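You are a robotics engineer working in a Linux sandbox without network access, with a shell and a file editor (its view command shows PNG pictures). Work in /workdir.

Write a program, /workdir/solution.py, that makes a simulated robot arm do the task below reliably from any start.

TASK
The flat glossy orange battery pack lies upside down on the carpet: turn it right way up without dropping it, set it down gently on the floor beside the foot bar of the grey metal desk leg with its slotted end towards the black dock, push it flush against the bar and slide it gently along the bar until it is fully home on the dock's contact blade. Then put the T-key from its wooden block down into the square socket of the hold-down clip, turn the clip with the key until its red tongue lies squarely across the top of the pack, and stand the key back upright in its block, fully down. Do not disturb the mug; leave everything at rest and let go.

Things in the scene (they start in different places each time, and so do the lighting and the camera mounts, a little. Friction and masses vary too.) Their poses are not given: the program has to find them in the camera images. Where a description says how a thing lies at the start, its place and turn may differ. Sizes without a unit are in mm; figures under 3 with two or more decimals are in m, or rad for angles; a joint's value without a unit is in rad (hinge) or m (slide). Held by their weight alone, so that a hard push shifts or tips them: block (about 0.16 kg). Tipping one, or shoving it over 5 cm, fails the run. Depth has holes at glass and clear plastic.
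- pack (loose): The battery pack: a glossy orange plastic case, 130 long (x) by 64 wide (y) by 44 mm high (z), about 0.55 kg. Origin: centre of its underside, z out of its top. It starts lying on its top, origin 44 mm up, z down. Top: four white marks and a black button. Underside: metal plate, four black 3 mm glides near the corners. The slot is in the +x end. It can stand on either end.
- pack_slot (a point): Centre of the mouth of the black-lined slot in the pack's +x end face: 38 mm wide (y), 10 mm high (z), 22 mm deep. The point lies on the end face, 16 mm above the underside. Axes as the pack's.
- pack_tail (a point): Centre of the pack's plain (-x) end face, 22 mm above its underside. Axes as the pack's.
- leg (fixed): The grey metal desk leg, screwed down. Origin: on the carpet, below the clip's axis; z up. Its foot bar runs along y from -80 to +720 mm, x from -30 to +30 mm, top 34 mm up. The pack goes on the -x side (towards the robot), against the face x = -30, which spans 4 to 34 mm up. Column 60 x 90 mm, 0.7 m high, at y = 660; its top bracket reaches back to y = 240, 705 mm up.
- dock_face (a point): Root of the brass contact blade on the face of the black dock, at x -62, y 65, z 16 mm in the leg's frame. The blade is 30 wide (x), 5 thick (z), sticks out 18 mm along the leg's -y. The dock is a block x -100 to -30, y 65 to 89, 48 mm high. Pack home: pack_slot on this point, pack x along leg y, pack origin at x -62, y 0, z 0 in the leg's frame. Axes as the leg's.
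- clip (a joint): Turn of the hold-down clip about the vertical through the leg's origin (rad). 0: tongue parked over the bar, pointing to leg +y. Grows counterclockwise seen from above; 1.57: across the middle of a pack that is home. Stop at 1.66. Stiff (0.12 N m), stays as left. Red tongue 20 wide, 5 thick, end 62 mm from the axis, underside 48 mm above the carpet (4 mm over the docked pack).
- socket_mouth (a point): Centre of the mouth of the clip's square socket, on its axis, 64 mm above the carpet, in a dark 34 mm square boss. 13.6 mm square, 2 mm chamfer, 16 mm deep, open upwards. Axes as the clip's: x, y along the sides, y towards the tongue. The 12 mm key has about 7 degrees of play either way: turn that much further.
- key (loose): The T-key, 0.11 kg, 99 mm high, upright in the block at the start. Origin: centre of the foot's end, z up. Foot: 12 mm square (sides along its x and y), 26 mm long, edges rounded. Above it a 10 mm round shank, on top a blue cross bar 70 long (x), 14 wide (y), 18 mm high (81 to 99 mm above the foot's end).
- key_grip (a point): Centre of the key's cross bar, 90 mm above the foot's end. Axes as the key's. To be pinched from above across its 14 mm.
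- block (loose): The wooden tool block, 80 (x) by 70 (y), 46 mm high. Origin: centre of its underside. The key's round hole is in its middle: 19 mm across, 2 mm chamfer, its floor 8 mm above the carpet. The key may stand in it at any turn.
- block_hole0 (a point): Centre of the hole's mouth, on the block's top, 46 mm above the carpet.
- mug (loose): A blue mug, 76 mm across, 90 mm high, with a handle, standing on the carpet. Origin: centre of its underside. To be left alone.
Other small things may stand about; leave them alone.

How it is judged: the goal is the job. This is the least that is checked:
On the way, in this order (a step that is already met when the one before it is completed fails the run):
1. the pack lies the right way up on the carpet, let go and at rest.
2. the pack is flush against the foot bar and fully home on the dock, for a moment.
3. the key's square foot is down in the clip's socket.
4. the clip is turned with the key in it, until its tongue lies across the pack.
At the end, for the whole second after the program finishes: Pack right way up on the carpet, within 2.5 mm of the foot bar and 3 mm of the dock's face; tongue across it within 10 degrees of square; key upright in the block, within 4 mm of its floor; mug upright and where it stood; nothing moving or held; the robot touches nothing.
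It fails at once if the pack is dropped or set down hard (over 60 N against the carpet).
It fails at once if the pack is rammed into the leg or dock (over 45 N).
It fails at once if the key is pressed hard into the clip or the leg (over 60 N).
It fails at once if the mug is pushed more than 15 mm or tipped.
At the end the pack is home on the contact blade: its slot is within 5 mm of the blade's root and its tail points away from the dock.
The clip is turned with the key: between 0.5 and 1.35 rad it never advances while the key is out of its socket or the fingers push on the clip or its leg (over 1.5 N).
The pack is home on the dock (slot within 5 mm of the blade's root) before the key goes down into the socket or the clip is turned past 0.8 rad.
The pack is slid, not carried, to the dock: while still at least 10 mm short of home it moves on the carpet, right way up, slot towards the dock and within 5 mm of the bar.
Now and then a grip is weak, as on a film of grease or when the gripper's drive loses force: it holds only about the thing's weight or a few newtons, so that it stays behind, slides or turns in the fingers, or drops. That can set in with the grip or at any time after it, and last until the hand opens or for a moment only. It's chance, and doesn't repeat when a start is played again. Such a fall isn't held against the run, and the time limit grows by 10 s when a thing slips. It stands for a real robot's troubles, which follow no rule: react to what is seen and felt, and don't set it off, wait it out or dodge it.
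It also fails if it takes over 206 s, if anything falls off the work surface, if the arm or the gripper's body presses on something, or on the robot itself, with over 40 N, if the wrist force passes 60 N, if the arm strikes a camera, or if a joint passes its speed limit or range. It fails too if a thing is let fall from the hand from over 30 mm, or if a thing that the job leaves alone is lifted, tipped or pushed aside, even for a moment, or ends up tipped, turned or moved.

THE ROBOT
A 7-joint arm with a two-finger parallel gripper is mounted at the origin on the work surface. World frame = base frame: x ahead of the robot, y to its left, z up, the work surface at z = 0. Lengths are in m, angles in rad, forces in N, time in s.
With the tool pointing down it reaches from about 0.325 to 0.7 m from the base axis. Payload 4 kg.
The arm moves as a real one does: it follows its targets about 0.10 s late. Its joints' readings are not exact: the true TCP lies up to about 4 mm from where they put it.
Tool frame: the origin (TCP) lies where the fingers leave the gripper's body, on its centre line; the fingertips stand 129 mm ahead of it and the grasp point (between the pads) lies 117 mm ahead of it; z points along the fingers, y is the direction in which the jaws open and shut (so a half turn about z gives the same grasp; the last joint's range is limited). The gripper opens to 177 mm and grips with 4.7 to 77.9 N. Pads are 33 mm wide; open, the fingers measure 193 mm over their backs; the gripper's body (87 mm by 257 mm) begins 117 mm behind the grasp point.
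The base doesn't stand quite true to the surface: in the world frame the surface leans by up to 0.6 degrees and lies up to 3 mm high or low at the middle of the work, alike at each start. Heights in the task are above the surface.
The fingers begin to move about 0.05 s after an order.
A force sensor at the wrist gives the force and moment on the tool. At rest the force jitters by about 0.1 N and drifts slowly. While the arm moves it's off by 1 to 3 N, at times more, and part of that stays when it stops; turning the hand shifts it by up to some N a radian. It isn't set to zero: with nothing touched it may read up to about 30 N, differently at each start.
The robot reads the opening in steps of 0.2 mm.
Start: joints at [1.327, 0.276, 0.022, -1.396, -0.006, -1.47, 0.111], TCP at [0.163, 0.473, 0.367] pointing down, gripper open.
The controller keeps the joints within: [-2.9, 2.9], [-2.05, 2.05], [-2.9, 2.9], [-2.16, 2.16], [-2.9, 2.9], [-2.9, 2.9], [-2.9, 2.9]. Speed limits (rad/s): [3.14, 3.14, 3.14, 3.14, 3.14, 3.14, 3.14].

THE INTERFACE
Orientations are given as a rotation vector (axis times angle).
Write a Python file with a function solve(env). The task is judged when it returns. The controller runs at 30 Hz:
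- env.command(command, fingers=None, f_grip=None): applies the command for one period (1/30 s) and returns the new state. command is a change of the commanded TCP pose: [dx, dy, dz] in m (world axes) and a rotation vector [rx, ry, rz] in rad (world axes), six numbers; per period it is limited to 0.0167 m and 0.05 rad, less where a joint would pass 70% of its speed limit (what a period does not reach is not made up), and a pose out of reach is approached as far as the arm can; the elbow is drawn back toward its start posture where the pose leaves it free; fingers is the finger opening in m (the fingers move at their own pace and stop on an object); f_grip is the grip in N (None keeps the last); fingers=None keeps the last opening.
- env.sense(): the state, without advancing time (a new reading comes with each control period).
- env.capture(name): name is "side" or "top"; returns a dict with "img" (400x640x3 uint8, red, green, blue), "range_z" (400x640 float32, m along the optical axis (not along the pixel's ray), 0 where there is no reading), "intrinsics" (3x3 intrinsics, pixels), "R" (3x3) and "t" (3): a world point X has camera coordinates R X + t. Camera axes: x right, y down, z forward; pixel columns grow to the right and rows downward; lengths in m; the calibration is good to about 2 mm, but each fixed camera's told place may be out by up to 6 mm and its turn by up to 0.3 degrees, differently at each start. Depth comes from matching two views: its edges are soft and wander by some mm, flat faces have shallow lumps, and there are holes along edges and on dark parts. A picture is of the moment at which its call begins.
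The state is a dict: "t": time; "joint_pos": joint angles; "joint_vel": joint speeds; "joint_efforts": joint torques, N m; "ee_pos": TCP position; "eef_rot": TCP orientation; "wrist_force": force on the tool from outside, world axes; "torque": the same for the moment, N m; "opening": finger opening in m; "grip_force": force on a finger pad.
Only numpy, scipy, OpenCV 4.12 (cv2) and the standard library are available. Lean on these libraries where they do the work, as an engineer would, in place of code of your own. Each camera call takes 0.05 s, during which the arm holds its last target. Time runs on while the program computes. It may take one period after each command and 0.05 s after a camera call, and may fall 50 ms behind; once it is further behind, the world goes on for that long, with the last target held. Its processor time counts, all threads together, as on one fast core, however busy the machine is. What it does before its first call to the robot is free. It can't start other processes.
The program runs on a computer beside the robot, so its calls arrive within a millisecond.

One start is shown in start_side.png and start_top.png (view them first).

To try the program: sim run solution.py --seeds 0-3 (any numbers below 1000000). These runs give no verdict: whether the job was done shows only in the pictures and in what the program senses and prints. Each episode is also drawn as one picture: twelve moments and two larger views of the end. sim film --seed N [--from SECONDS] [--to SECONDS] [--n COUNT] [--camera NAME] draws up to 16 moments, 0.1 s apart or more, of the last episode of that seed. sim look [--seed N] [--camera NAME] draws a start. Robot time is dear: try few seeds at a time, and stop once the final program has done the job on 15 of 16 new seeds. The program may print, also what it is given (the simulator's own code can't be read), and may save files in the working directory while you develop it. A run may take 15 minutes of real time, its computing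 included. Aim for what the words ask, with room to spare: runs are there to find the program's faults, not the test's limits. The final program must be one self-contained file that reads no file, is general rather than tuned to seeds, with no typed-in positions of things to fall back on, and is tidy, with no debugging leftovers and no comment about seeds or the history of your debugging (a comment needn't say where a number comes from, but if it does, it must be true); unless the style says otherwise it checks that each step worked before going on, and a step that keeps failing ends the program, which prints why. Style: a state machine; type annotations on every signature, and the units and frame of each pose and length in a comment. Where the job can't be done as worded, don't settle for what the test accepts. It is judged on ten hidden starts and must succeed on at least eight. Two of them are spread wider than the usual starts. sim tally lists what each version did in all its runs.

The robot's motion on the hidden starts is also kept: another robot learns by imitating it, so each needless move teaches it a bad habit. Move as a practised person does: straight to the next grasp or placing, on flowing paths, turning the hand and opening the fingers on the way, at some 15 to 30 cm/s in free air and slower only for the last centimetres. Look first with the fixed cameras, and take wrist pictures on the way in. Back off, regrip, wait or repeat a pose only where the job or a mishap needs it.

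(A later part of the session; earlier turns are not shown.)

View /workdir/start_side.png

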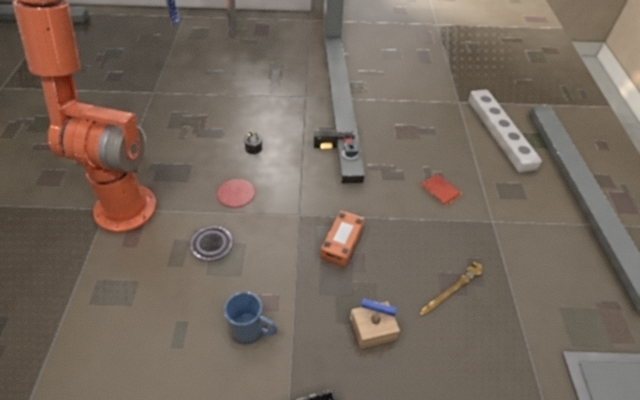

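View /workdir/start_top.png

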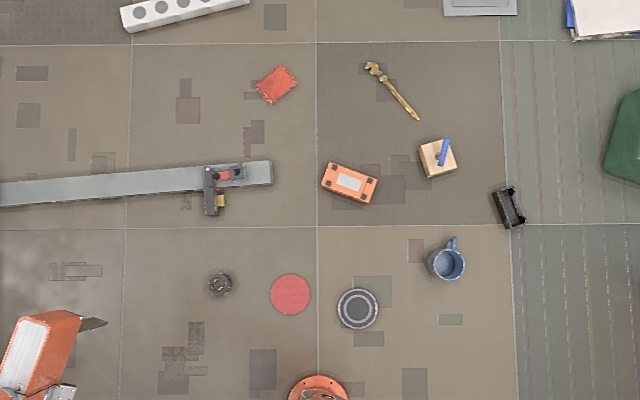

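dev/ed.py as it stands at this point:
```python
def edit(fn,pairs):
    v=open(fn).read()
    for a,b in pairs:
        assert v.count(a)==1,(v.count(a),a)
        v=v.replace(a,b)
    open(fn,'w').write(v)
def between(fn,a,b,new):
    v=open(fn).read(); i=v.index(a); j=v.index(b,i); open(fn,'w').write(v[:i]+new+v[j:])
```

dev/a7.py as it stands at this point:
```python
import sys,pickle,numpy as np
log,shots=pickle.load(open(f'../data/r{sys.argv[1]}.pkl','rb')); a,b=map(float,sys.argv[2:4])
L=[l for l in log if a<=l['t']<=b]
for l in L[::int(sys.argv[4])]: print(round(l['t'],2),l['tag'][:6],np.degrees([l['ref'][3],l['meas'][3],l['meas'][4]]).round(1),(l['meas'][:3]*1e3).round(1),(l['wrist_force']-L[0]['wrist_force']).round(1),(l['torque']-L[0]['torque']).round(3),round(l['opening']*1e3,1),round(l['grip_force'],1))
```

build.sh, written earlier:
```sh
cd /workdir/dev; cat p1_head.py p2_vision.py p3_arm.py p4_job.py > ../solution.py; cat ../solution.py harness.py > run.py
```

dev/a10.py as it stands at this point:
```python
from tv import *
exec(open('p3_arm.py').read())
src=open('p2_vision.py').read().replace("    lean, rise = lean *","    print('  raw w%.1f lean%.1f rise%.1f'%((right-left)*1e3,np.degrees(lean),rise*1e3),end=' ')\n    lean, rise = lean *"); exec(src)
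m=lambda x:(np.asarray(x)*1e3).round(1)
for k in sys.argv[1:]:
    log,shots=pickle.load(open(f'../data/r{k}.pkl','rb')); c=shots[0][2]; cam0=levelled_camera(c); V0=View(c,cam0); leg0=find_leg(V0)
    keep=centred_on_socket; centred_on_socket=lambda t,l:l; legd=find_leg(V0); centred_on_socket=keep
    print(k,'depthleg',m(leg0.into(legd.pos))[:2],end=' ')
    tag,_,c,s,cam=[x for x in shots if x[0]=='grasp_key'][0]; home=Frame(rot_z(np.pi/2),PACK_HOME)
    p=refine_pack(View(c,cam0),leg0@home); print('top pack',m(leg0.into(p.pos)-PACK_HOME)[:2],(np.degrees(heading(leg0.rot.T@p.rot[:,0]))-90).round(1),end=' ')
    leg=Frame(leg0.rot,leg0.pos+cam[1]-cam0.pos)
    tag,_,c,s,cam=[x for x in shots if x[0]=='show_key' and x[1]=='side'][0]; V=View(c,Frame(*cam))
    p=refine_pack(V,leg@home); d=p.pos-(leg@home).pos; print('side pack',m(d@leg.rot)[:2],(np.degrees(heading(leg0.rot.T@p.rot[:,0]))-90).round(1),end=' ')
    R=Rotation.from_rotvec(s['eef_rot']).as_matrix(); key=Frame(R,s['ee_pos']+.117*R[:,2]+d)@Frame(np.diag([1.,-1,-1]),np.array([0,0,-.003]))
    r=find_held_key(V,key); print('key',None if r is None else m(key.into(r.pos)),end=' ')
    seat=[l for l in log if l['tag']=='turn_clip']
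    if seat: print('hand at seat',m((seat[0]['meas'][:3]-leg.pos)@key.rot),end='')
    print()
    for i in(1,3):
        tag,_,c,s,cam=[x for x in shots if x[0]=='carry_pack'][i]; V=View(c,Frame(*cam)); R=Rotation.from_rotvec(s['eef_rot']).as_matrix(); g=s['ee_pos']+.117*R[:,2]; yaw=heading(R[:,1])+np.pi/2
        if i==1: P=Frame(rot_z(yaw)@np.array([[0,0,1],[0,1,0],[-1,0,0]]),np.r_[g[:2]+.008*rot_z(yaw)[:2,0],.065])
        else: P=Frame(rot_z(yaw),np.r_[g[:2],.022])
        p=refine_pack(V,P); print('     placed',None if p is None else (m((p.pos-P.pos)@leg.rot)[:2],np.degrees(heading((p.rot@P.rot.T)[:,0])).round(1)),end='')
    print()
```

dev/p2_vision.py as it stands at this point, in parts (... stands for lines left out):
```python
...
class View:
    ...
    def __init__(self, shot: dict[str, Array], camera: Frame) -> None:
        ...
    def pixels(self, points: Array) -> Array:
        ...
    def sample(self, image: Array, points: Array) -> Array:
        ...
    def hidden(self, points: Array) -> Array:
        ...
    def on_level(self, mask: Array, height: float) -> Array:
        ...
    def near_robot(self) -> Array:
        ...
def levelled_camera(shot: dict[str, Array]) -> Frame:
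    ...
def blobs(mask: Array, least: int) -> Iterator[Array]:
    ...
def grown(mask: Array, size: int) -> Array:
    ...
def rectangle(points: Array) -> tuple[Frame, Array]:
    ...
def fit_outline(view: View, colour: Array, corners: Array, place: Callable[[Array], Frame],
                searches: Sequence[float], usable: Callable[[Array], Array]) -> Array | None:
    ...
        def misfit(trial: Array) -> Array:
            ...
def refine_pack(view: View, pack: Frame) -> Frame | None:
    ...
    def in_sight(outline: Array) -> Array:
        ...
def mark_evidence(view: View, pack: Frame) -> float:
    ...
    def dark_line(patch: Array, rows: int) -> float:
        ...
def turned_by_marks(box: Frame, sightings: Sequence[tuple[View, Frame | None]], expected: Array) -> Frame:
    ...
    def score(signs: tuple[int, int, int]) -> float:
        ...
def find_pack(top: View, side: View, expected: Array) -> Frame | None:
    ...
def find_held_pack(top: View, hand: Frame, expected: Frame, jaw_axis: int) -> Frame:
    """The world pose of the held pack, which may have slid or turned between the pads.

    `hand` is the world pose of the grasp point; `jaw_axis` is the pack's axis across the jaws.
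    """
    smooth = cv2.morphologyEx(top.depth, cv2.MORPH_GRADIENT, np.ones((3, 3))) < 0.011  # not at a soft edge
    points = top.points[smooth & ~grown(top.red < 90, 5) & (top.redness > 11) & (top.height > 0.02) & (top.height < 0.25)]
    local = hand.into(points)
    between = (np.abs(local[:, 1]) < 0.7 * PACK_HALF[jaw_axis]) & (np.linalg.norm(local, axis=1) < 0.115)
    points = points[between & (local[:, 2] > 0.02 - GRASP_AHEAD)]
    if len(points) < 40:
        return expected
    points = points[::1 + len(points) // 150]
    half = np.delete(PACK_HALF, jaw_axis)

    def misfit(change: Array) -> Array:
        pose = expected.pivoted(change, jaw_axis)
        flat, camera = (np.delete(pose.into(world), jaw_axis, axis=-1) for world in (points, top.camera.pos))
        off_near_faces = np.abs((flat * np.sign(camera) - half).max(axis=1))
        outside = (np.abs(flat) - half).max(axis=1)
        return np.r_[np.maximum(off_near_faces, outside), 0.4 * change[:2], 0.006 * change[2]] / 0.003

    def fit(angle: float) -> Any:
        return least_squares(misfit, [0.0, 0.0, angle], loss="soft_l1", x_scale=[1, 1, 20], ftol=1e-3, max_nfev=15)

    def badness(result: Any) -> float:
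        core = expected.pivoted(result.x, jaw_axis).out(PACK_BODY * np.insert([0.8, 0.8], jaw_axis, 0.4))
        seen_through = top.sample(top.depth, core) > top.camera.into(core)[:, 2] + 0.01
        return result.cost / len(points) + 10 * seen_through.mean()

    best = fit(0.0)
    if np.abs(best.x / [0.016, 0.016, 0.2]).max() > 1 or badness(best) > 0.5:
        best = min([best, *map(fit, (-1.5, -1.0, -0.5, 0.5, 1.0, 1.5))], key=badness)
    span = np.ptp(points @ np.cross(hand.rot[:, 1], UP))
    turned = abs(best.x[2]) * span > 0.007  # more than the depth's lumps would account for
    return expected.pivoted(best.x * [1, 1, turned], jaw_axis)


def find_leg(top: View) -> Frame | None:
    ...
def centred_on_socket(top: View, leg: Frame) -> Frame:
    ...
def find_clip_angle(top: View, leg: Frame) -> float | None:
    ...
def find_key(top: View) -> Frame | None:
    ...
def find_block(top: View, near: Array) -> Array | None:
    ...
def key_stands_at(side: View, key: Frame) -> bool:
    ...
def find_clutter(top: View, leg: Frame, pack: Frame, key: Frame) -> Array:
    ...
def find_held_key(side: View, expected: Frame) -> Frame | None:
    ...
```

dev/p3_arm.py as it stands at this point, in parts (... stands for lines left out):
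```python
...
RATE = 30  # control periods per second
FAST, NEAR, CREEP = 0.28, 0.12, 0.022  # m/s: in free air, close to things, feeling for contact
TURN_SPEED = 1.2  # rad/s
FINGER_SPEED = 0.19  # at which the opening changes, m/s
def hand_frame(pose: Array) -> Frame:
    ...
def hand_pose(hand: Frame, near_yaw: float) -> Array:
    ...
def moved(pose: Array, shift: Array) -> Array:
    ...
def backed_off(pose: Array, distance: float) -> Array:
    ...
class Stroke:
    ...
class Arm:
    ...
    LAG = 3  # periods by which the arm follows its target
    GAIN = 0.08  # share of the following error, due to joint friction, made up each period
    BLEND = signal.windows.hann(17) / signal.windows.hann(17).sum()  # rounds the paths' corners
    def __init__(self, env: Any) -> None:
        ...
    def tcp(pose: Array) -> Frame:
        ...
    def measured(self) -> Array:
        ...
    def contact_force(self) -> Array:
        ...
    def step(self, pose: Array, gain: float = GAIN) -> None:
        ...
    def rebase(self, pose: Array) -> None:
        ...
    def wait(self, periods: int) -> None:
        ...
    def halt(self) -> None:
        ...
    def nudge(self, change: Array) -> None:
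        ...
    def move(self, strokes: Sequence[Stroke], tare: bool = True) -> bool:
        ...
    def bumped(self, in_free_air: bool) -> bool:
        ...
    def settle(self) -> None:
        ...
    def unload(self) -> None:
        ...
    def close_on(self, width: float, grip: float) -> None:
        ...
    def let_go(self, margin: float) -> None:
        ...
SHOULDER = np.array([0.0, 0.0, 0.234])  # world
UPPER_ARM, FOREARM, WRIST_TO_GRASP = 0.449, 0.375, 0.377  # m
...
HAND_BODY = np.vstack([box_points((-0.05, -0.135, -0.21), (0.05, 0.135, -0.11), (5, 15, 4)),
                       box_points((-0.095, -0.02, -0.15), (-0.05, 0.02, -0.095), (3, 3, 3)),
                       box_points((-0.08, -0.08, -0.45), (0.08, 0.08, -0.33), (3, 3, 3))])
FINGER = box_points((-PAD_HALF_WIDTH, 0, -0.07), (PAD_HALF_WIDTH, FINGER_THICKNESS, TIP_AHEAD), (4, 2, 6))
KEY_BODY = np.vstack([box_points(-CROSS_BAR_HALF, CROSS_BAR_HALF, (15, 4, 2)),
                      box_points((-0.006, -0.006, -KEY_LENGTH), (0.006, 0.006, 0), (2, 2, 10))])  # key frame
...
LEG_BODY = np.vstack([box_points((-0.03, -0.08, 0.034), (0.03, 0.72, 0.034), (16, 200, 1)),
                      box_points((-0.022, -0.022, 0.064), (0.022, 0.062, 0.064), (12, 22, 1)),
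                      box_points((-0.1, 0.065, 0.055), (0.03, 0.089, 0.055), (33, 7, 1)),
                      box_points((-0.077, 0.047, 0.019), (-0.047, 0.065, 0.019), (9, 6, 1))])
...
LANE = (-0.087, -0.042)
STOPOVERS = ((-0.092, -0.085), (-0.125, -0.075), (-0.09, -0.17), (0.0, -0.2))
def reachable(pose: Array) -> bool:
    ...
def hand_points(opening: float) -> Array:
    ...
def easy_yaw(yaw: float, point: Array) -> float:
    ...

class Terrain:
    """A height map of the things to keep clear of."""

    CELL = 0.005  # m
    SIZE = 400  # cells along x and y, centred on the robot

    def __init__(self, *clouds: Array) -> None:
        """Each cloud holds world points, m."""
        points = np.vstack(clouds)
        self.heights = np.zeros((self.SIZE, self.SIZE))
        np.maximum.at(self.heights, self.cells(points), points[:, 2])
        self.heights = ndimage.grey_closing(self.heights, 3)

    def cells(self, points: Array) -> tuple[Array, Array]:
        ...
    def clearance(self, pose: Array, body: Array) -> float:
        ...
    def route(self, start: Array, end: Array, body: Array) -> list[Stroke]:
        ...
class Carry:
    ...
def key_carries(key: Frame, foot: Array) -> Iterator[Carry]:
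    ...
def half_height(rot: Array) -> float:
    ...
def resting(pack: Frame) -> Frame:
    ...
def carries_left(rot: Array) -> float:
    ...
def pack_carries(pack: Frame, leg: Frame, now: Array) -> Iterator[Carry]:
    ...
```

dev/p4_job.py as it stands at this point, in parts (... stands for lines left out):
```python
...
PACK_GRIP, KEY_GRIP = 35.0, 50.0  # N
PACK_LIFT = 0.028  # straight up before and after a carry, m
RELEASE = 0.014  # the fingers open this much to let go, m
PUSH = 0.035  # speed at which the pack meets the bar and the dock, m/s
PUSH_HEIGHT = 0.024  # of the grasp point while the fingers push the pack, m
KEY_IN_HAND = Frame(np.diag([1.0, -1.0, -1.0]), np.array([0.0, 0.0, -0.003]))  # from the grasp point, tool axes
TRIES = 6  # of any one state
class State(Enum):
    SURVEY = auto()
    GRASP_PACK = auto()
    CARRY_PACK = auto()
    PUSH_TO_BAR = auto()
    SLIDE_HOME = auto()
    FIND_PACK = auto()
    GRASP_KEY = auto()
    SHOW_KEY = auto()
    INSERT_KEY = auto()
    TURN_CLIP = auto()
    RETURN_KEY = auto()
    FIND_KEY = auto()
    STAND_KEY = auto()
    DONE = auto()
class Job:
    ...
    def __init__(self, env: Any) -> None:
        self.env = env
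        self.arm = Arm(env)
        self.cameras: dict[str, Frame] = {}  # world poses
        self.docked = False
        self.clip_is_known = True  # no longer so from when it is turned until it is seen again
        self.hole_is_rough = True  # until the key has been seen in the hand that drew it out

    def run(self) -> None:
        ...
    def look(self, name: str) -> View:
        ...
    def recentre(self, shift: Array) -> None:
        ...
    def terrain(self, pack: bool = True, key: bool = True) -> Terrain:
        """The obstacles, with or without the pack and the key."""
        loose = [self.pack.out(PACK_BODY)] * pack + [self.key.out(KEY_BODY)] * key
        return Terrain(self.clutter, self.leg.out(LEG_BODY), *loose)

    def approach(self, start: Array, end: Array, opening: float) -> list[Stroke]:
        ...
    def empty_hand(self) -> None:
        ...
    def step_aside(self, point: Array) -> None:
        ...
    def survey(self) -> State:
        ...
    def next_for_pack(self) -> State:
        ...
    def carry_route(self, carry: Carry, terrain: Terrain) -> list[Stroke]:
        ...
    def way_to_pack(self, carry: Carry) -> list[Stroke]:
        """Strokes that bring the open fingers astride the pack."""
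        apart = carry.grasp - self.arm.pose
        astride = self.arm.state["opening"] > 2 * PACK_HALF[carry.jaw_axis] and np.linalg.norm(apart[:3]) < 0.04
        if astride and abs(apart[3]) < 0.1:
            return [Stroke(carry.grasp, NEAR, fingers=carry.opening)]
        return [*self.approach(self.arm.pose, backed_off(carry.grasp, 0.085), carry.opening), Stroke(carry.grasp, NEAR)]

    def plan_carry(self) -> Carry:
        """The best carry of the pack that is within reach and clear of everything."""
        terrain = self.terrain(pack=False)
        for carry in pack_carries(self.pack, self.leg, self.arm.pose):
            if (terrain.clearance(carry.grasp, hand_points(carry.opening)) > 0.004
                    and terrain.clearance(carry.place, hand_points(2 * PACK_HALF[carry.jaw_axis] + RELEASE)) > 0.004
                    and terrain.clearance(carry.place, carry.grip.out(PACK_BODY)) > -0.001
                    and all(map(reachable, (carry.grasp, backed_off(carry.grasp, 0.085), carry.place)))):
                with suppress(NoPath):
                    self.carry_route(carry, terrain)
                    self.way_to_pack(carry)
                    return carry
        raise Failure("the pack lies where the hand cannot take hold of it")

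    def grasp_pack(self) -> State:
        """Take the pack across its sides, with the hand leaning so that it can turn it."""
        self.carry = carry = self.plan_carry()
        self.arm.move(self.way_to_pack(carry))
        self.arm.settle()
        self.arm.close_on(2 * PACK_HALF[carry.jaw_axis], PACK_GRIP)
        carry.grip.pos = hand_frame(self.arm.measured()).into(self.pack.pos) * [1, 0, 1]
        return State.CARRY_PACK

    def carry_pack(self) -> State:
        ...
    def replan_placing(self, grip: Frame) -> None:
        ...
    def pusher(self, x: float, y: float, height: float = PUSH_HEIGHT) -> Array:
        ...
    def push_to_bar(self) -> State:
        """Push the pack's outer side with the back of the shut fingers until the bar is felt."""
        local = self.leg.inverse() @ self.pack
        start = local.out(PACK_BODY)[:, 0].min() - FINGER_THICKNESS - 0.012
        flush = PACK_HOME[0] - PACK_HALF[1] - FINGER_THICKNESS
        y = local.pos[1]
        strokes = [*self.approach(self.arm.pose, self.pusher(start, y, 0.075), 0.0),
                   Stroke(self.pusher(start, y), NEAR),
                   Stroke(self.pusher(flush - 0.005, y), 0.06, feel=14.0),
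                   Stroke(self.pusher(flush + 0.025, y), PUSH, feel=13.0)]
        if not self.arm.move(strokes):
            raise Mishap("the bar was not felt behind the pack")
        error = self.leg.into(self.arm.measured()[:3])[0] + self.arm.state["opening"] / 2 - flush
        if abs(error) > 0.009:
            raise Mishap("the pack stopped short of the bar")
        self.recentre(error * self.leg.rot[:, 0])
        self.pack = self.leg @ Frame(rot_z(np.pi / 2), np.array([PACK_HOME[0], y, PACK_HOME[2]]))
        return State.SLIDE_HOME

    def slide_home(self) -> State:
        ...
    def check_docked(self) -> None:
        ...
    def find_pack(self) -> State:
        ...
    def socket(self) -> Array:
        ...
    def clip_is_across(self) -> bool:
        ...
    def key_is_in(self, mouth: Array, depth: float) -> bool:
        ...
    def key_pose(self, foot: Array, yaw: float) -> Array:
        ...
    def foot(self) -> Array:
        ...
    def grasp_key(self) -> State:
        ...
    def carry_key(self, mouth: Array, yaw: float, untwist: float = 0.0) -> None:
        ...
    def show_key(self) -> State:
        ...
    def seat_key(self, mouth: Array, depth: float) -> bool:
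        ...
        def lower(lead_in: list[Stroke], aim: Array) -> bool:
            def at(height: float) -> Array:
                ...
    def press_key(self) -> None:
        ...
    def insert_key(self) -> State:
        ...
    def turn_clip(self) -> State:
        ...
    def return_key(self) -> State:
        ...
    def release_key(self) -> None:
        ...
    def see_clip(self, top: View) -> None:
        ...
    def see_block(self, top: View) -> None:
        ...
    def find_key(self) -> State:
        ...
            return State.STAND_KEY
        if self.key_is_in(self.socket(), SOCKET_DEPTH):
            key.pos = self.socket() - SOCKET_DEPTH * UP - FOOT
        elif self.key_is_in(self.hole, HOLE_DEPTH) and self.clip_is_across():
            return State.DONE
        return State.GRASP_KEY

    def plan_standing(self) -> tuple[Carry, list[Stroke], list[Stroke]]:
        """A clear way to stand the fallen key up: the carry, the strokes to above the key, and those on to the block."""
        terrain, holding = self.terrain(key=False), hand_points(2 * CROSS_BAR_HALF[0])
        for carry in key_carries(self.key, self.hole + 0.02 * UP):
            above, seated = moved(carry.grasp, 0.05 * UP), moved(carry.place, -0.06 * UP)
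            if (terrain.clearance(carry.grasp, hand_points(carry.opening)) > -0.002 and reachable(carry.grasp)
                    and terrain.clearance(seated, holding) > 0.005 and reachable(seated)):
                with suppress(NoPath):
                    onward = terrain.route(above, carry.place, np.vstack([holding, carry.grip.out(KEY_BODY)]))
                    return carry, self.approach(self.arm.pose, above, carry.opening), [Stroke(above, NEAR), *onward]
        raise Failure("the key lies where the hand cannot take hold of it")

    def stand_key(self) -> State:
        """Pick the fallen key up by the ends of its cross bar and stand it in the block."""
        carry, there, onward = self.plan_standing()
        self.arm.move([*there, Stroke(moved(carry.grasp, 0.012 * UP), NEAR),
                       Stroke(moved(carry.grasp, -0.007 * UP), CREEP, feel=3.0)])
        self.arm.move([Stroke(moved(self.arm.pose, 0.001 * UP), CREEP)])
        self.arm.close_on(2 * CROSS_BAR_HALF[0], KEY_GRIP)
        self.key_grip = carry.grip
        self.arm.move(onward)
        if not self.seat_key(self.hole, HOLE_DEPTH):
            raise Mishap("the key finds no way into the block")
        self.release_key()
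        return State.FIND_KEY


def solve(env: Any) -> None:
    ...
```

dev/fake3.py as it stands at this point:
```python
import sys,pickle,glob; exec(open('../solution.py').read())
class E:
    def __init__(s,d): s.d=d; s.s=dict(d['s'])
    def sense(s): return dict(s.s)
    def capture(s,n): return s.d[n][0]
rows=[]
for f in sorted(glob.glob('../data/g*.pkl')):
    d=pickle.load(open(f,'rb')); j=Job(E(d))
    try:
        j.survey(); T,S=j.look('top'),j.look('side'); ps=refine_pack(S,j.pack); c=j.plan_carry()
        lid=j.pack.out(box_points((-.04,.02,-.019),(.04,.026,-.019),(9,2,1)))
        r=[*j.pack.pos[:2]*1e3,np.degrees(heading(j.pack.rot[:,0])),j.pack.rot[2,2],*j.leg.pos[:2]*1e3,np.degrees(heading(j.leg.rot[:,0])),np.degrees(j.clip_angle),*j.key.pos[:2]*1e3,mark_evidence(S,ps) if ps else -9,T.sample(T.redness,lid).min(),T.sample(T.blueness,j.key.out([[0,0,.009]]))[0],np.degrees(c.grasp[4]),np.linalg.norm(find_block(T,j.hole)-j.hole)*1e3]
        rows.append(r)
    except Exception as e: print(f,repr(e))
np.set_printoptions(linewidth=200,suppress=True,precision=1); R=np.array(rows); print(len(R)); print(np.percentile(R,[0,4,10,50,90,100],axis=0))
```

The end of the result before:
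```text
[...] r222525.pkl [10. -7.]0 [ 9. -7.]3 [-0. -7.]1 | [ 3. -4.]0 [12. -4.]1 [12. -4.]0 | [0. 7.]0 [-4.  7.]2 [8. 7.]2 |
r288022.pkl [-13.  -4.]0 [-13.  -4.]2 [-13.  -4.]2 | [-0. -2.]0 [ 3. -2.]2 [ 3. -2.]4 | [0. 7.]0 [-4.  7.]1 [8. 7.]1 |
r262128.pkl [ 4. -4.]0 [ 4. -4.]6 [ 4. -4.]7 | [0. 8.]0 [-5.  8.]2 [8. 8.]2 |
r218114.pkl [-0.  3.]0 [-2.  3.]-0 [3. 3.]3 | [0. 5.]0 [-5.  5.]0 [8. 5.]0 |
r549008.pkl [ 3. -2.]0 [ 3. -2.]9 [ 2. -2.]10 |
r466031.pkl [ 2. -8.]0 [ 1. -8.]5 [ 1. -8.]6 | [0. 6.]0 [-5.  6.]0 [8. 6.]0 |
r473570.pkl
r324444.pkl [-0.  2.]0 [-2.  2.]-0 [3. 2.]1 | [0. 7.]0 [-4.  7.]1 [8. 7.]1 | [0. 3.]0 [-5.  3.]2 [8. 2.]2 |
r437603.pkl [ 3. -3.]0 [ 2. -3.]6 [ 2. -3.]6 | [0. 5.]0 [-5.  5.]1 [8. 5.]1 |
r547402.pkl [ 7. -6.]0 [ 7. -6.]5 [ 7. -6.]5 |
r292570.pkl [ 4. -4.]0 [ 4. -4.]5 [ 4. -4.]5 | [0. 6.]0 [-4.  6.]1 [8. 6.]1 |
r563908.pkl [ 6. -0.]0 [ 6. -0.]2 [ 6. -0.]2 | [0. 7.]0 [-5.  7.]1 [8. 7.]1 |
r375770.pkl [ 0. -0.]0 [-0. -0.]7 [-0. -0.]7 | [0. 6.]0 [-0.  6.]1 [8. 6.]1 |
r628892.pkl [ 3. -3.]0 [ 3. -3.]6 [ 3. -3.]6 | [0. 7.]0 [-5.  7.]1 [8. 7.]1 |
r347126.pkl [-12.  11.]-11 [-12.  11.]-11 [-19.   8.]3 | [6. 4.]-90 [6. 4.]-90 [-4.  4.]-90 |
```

```bash
cd /workdir/dev; python3 - <<'E'
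from ed import *
edit('p2_vision.py',[("* span > 0.007","* span > 0.009")])
between('p3_arm.py','    def __init__(self, *clouds','    def cells','''    def __init__(self, clutter: Array, berth: float, parts: Array) -> None:
        """From world points (m) on the clutter, which is given a berth (m), and on the job's own parts."""
        self.heights = np.zeros((self.SIZE, self.SIZE))
        np.maximum.at(self.heights, self.cells(clutter), clutter[:, 2])
        self.heights = ndimage.grey_dilation(self.heights, 2 * round(berth / self.CELL) + 1)
        np.maximum.at(self.heights, self.cells(parts), parts[:, 2])
        self.heights = ndimage.grey_closing(self.heights, 3)

''')
between('p4_job.py','    def plan_carry','    def grasp_pack','''    def plan_carry(self) -> Carry:
        """The best carry of the pack that is within reach and clear of everything."""
        for self.berth in BERTHS:
            terrain = self.terrain(pack=False)
            for carry in pack_carries(self.pack, self.leg, self.arm.pose):
                letting_go = hand_points(2 * PACK_HALF[carry.jaw_axis] + RELEASE)
                if (terrain.clearance(carry.grasp, hand_points(carry.opening)) > 0.004
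                        and terrain.clearance(carry.place, letting_go) > 0.004
                        and terrain.clearance(carry.place, carry.grip.out(PACK_BODY)) > -0.001
                        and all(map(reachable, (carry.grasp, backed_off(carry.grasp, 0.085), carry.place)))):
                    with suppress(NoPath):
                        self.carry_route(carry, terrain)
                        self.way_to_pack(carry)
                        return carry
        raise Failure("the pack lies where the hand cannot take hold of it")

''')
between('p4_job.py','    def plan_standing','    def stand_key','''    def plan_standing(self) -> tuple[Carry, list[Stroke], list[Stroke]]:
        """A clear way to stand the fallen key up: the carry, and the strokes before and after the grasp."""
        holding = hand_points(2 * CROSS_BAR_HALF[0])
        for self.berth in BERTHS:
            terrain = self.terrain(key=False)
            for carry in key_carries(self.key, self.hole + 0.02 * UP):
                above, seated = moved(carry.grasp, 0.05 * UP), moved(carry.place, -0.06 * UP)
                if (terrain.clearance(carry.grasp, hand_points(carry.opening)) > -0.002 and reachable(carry.grasp)
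                        and terrain.clearance(seated, holding) > 0.005 and reachable(seated)):
                    with suppress(NoPath):
                        there = self.approach(self.arm.pose, above, carry.opening)
                        onward = terrain.route(above, carry.place, np.vstack([holding, carry.grip.out(KEY_BODY)]))
                        return carry, there, [Stroke(above, NEAR), *onward]
        raise Failure("the key lies where the hand cannot take hold of it")

''')
edit('p4_job.py',[("Terrain(self.clutter, self.leg.out(LEG_BODY), *loose)","Terrain(self.clutter, self.berth, np.vstack([self.leg.out(LEG_BODY), *loose]))"),
("TRIES =","BERTHS = (0.015, 0.005, 0.0)  # kept from clutter, m: the widest that leaves a way\nTRIES ="),
("        self.docked = False\n","        self.berth = BERTHS[0]\n        self.docked = False\n"),
("FINGER_THICKNESS - 0.012","FINGER_THICKNESS - 0.015"),("if abs(error) > 0.009:","if error < -0.012:")])
E
sh build.sh; OMP_NUM_THREADS=1 python3 fake2.py; cat >> fake3.py <<'E'
for f in sorted(glob.glob('../data/g*.pkl')):
    j=Job(E(pickle.load(open(f,'rb')))); j.survey(); o=[]
    while j.next_for_pack() is State.GRASP_PACK:
        c=j.plan_carry(); o+=[np.degrees(np.r_[c.grasp[3:],c.place[3:]]).round().astype(int).tolist(),(j.leg.into(c.place[:3])[:2]*1e3).round().tolist(),j.berth]
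        j.arm.pose=c.place; j.arm.state['opening']=.078; j.pack=resting(hand_frame(c.place)@c.grip)
    if len(o)!=6 or o[0][1] not in(35,45) or o[2]<.015 or o[1][0]!=-92 or o[5]<.015: print(o)
E
python3 fake3.py | tail -n +8
mk(){ (cat run.py; echo "_CASE=$2"; cat hook.py) > t$1.py; }
mk A "('carry_pack',2,0.9,99,None)"; mk B "('return_key',1,1.4,.5,.003)"
for x in C D; do (cat run.py; cat <<E
_cl=carries_left; _pc=pack_carries; _n=[0]
def pack_carries(pack,leg,now):
    global carries_left
    _n[0]+=1
    carries_left=_cl if _n[0]>1 else (lambda r: 0. if $( [ $x = C ] && echo "r[2,2]<-.7 and r[1,0]>.7" || echo "abs(r[2,1])>.7" ) else 5.)
    return _pc(pack,leg,now)
E
) > t$x.py; done
cd ..; for p in A:19 B:20 C:21 D:22; do sim run dev/t${p%:*}.py --seeds ${p#*:} > dev/o${p%:*}.log & done; wait; cat dev/o[A-D].log | grep -v '^1 run'
```

```text
down Counter({2: 45, 3: 3})
up Counter({1: 47, 0: 1})
slotup Counter({2: 33, 1: 15})
slotdown Counter({1: 21, 2: 11})
side Counter({2: 25, 3: 5, 1: 2})
wide Counter({2: 32})
0.1473496169999997
[[-52, -25, -88, 65], [-92.0, -93.0], 0.015, [-88, -45, -88, 45], [-87.0, -42.0], 0.015]
seed 19: ran (36.86 s, 0.19 s of it while the program computed)
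  peaks (forces smoothed over 0.04 s; joint_speed as a share of its limit): {'wrist_N': 15.76, 'joint_speed': 0.65}
  printed:
    id 473570 | survey@0.0 clip=0.5 rc[-0.3,-3.6] | grasp_pack@0.2 plan[97,45,83,-45][-92.0,-93.0] | carry_pack@4.0 held[0.9,7.2,-3.6],0.0d rc[-2.7,-5.0] | grasp_pack@7.4 plan[82,55,83,-35][-87.0,-42.0] | carry_pack@10.0 held[0.0,0.0,1.5],0.0d rc[0.9,1.0] | push_to_bar@13.7 rc[0.3,-0.0] | slide_home@16.3 rc[-0.1,-1.0] | grasp_key@19.4 pack[-0.8,-1.2],0.6d | show_key@22.8 pack[-1.3,-0.6],0.1d key[-5.0,-0.0,-0.0],-0.0d | insert_key@26.0 seat[0.8,-0.9,-14.3] F[-1.2,2.4,8.4] | turn_clip@27.4 free13.6 tzmin-0.28 Fmax13 | return_key@29.4 clip=89.2 seat[0.1,-0.1,-38.1] F[-0.5,1.0,5.4] | DONE
seed 19 drawn, picture: /workdir/pics/film_95_19.png
seed 20: ran (35.73 s, 0.24 s of it while the program computed)
  peaks (forces smoothed over 0.04 s; joint_speed as a share of its limit): {'wrist_N': 17.55, 'joint_speed': 0.61}
  printed:
    RETURN_KEY: the grip was lost
    Given up: the key is not in sight
    id 590862 | survey@0.0 clip=5.8 rc[1.6,-0.8] | grasp_pack@0.2 plan[108,45,90,-45][-92.0,-93.0] | carry_pack@4.1 held[0.0,0.7,2.8],0.0d rc[-0.2,5.5] | grasp_pack@6.5 plan[92,55,90,-35][-87.0,-42.0] | carry_pack@9.1 held[0.0,0.0,1.5],0.0d rc[0.4,-1.8] | push_to_bar@12.9 rc[2.1,0.0] | slide_home@15.5 rc[0.0,-0.1] | grasp_key@18.5 pack[0.9,-1.2],0.3d | show_key@22.0 pack[-0.6,-0.4],0.2d key[-3.8,-0.0,-0.0],-0.0d | insert_key@25.2 seat[-0.3,0.0,-14.2] F[-0.4,0.1,6.1] | turn_clip@26.7 free13.6 tzmin-0.39 Fmax12 | return_key@28.6 | find_key@30.6
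seed 20 drawn, picture: /workdir/pics/film_96_20.png
seed 21: ran (45.08 s, 0.24 s of it while the program computed)
  peaks (forces smoothed over 0.04 s; joint_speed as a share of its limit): {'wrist_N': 18.55, 'joint_speed': 0.58}
  printed:
    id 416761 | survey@0.0 clip=5.2 rc[-4.2,-4.9] | grasp_pack@0.2 plan[108,0,-97,0][-92.0,-85.0] | carry_pack@4.1 held[1.4,12.2,-7.1],0.0d rc[2.9,-8.7] | grasp_pack@9.4 plan[-91,-35,83,55][-92.0,-77.0] | carry_pack@10.7 held[-0.3,-2.7,4.1],0.0d rc[-10.6,6.6] | grasp_pack@15.5 plan[84,-45,83,45][-87.0,-42.0] | carry_pack@18.0 held[0.0,0.0,-0.6],0.0d rc[8.9,2.7] | push_to_bar@21.9 rc[-0.3,0.0] | slide_home@24.8 rc[-0.6,-5.4] | grasp_key@28.0 pack[-0.3,-1.0],0.2d | show_key@31.4 pack[-0.4,-1.1],-0.0d key[-1.2,-0.0,0.0],-0.0d | insert_key@34.4 seat[-0.2,-0.0,-14.4] F[-0.7,0.4,7.0] | turn_clip@35.8 free13.3 tzmin-0.41 Fmax12 | return_key@37.7 clip=88.8 seat[0.1,-0.0,-38.1] F[0.0,0.9,5.5] | DONE
seed 21 drawn, picture: /workdir/pics/film_98_21.png
seed 22: ran (42.68 s, 0.32 s of it while the program computed)
  peaks (forces smoothed over 0.04 s; joint_speed as a share of its limit): {'wrist_N': 16.17, 'joint_speed': 0.66}
  printed:
    id 212508 | survey@0.0 clip=3.5 rc[-0.7,-1.1] | grasp_pack@0.2 plan[25,35,92,-55][-90.0,-178.0] | carry_pack@4.3 held[-0.2,7.2,4.9],0.0d rc[3.1,-0.3] | grasp_pack@8.3 plan[-89,-55,2,35][-87.0,-42.0] | carry_pack@14.8 held[3.9,0.1,2.5],0.0d rc[2.1,0.2] | push_to_bar@19.0 rc[-0.7,-0.0] | slide_home@22.4 rc[-0.0,1.0] | grasp_key@25.7 pack[-0.8,-0.8],-0.5d | show_key@29.1 pack[-1.6,-0.6],-0.4d key[1.7,-0.0,0.0],0.0d | insert_key@32.0 seat[0.2,-0.2,-14.4] F[0.6,1.0,9.2] | turn_clip@33.5 free0.0 tzmin-0.05 Fmax14 | return_key@35.4 clip=87.2 seat[0.0,-0.2,-38.1] F[-0.0,1.3,7.1] | DONE
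seed 22 drawn, picture: /workdir/pics/film_97_22.png
```

```bash
cd /workdir/dev; python3 a7.py 590862 5.6 6.6 1; python3 a7.py 416761 14.6 15.6 3; python3 - <<'E'
import pickle,cv2,numpy as np
log,shots=pickle.load(open('../data/r590862.pkl','rb')); a=shots[-1][2]['img'][...,::-1]
log,shots=pickle.load(open('../data/r416761.pkl','rb')); b=[s for s in shots if s[0]=='carry_pack'][3][2]['img'][...,::-1]
cv2.imwrite('z.png',np.hstack([cv2.resize(x[80:330,120:480],None,fx=2.6,fy=2.6,interpolation=cv2.INTER_CUBIC) for x in(a,b)]))
E
```

View /workdir/dev/z.png

```text
5.62 carry_ [ 93.9  95.4 -19.7] [491.8  71.6  97.4] [0. 0. 0.] [0. 0. 0.] 63.9 35.0
5.66 carry_ [ 93.5  94.9 -21.9] [491.8  75.3  98.2] [ 0.1 -0.3  0.2] [-0.086 -0.093 -0.06 ] 63.9 35.0
5.69 carry_ [ 93.   94.4 -24.1] [491.5  79.2  98.7] [-1.   0.1 -0.1] [-0.182 -0.035 -0.034] 63.9 35.0
5.72 carry_ [ 92.6  93.9 -26.4] [490.5  83.1  98.7] [-0.8  0.4 -1. ] [-0.273  0.065  0.004] 63.9 35.0
5.76 carry_ [ 92.2  93.4 -28.6] [488.9  86.9  98.4] [-0.2  0.3  0.5] [-0.328  0.106  0.022] 63.9 35.0
5.79 carry_ [ 91.8  93.  -30.8] [487.3  90.8  97.9] [-0.6  0.8 -0.8] [-0.379  0.101  0.018] 63.9 35.0
5.83 carry_ [ 91.4  92.6 -32.9] [485.8  94.2  97.3] [ 0.7  1.4 -1.7] [-0.421  0.116  0.022] 63.9 35.0
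5.86 carry_ [ 91.1  92.1 -35. ] [484.4  97.2  96.7] [ 0.3  2.1 -1.6] [-0.457  0.108  0.018] 63.9 35.0
5.89 carry_ [ 90.9  91.6 -36.8] [483.1  99.4  95.9] [-0.5  0.1 -3.3] [-0.919  0.23   0.082] 63.9 35.0
5.92 carry_ [ 90.6  91.1 -38.4] [481.9 100.7  94.9] [-0.  -2.  -0.9] [-0.546  0.17   0.021] 63.9 35.0
5.96 carry_ [ 90.5  90.6 -39.9] [481.1 101.7  94.2] [-0.4 -2.8 -3.1] [-1.164  0.125 -0.009] 63.9 35.0
5.99 carry_ [ 90.4  90.2 -41. ] [480.5 102.8  93.1] [-1.  -0.4 -2. ] [-0.862  0.156  0.008] 63.9 35.0
6.03 carry_ [ 90.3  90.  -42.1] [479.8 104.9  92.8] [-1.  -0.5 -2.3] [-0.797  0.193  0.039] 63.9 35.0
6.06 carry_ [ 90.3  89.9 -42.9] [479.2 106.9  92.7] [-0.7 -1.  -2.2] [-0.889  0.191  0.047] 63.9 35.0
6.09 carry_ [ 90.3  89.8 -43.5] [478.9 108.6  92.7] [-0.5 -0.4 -2. ] [-0.93   0.147 -0.004] 63.9 35.0
6.12 carry_ [ 90.3  89.7 -43.9] [478.9 110.2  92.8] [ 0.   0.1 -2.1] [-0.909  0.134 -0.012] 63.9 35.0
6.21 carry_ [ 90.3  89.7 -44.7] [478.8 114.6  93.8] [ 2.5 -6.  -6.8] [-2.109 -0.204 -0.348] 63.9 35.0
6.24 carry_ [ 90.3  89.8 -44.7] [478.6 115.8  93.6] [-0.6  1.5 -0.7] [-0.611  0.242  0.096] 63.9 35.0
6.28 carry_ [ 89.8  89.9 -44.9] [478.  117.3  93.8] [-0.  -0.  -1.9] [-0.964  0.118 -0.016] 63.9 35.0
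6.31 carry_ [ 89.8  90.  -44.9] [477.9 118.2  93.8] [-2.   0.3  4.8] [0.19  0.298 0.143] 64.6 0.0
6.34 carry_ [ 89.8  89.9 -45. ] [477.9 119.2  94.2] [1.2 0.  5.3] [ 0.264  0.032 -0.108] 68.2 0.0
6.38 carry_ [ 89.8  89.8 -45.1] [478.6 120.4  95. ] [-0.9  0.3  3.9] [0.186 0.192 0.05 ] 72.9 0.0
6.41 carry_ [ 89.8  89.8 -45.1] [478.4 121.1  94.9] [ 0.2 -0.   4.2] [ 0.185  0.115 -0.014] 75.4 0.0
6.49 grasp_ [ 89.8  89.6 -45.1] [479.2 120.5  94.7] [-0.1 -0.6  3.9] [0.172 0.15  0.004] 77.4 0.0
6.53 grasp_ [ 89.8  89.5 -45.1] [479.5 120.3  94.6] [ 0.3 -0.5  4.5] [ 0.192  0.124 -0.016] 78.5 0.0
6.56 grasp_ [ 89.8  89.4 -45. ] [479.7 120.   94.6] [-0.1 -0.8  3.5] [0.15  0.159 0.006] 82.1 0.0
6.59 grasp_ [ 89.8  89.4 -45. ] [479.9 120.   94.3] [ 0.1 -0.7  3.9] [0.192 0.149 0.001] 87.3 0.0
14.61 carry_ [83.3 83.1 55.3] [497.5 149.7  89.3] [0. 0. 0.] [0. 0. 0.] 66.2 33.2
14.71 carry_ [83.3 83.1 55.3] [497.1 150.   84. ] [-0.6 -0.4  0.1] [ 0.064 -0.013  0.001] 66.2 33.2
14.81 carry_ [83.3 83.2 55.2] [496.9 151.   76.6] [-1.2 -0.8 -0.7] [ 0.15  -0.02   0.002] 66.2 33.2
14.91 carry_ [83.3 83.3 55.1] [496.5 151.9  70.5] [-0.8 -0.1 -0. ] [ 0.151 -0.014  0.008] 66.2 33.2
15.01 carry_ [83.3 83.3 55.1] [496.2 152.4  67. ] [-0.  -0.2 -0.2] [ 0.112 -0.006  0.001] 66.2 33.2
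15.11 carry_ [83.3 83.4 55. ] [496.5 153.2  64.9] [-0.1  0.2 -0.1] [ 0.112 -0.007  0.006] 66.2 33.2
15.21 carry_ [83.3 83.3 55. ] [497.1 152.5  63.1] [-0.6  0.7  2.8] [-0.408  0.184 -0.088] 66.2 33.1
15.31 carry_ [83.3 83.3 55.1] [497.4 151.4  62.6] [-0.9  2.3  9. ] [-1.481  0.642 -0.28 ] 66.2 32.9
15.41 carry_ [83.3 83.2 55.2] [497.5 151.1  62.7] [ 0.1 -0.6  5.6] [-1.162  0.124  0.007] 70.4 0.0
15.56 grasp_ [83.3 83.2 55.2] [498.1 150.6  63.5] [-0.2 -0.3  5.6] [-1.165e+00  1.400e-01  1.000e-03] 79.7 0.0
```

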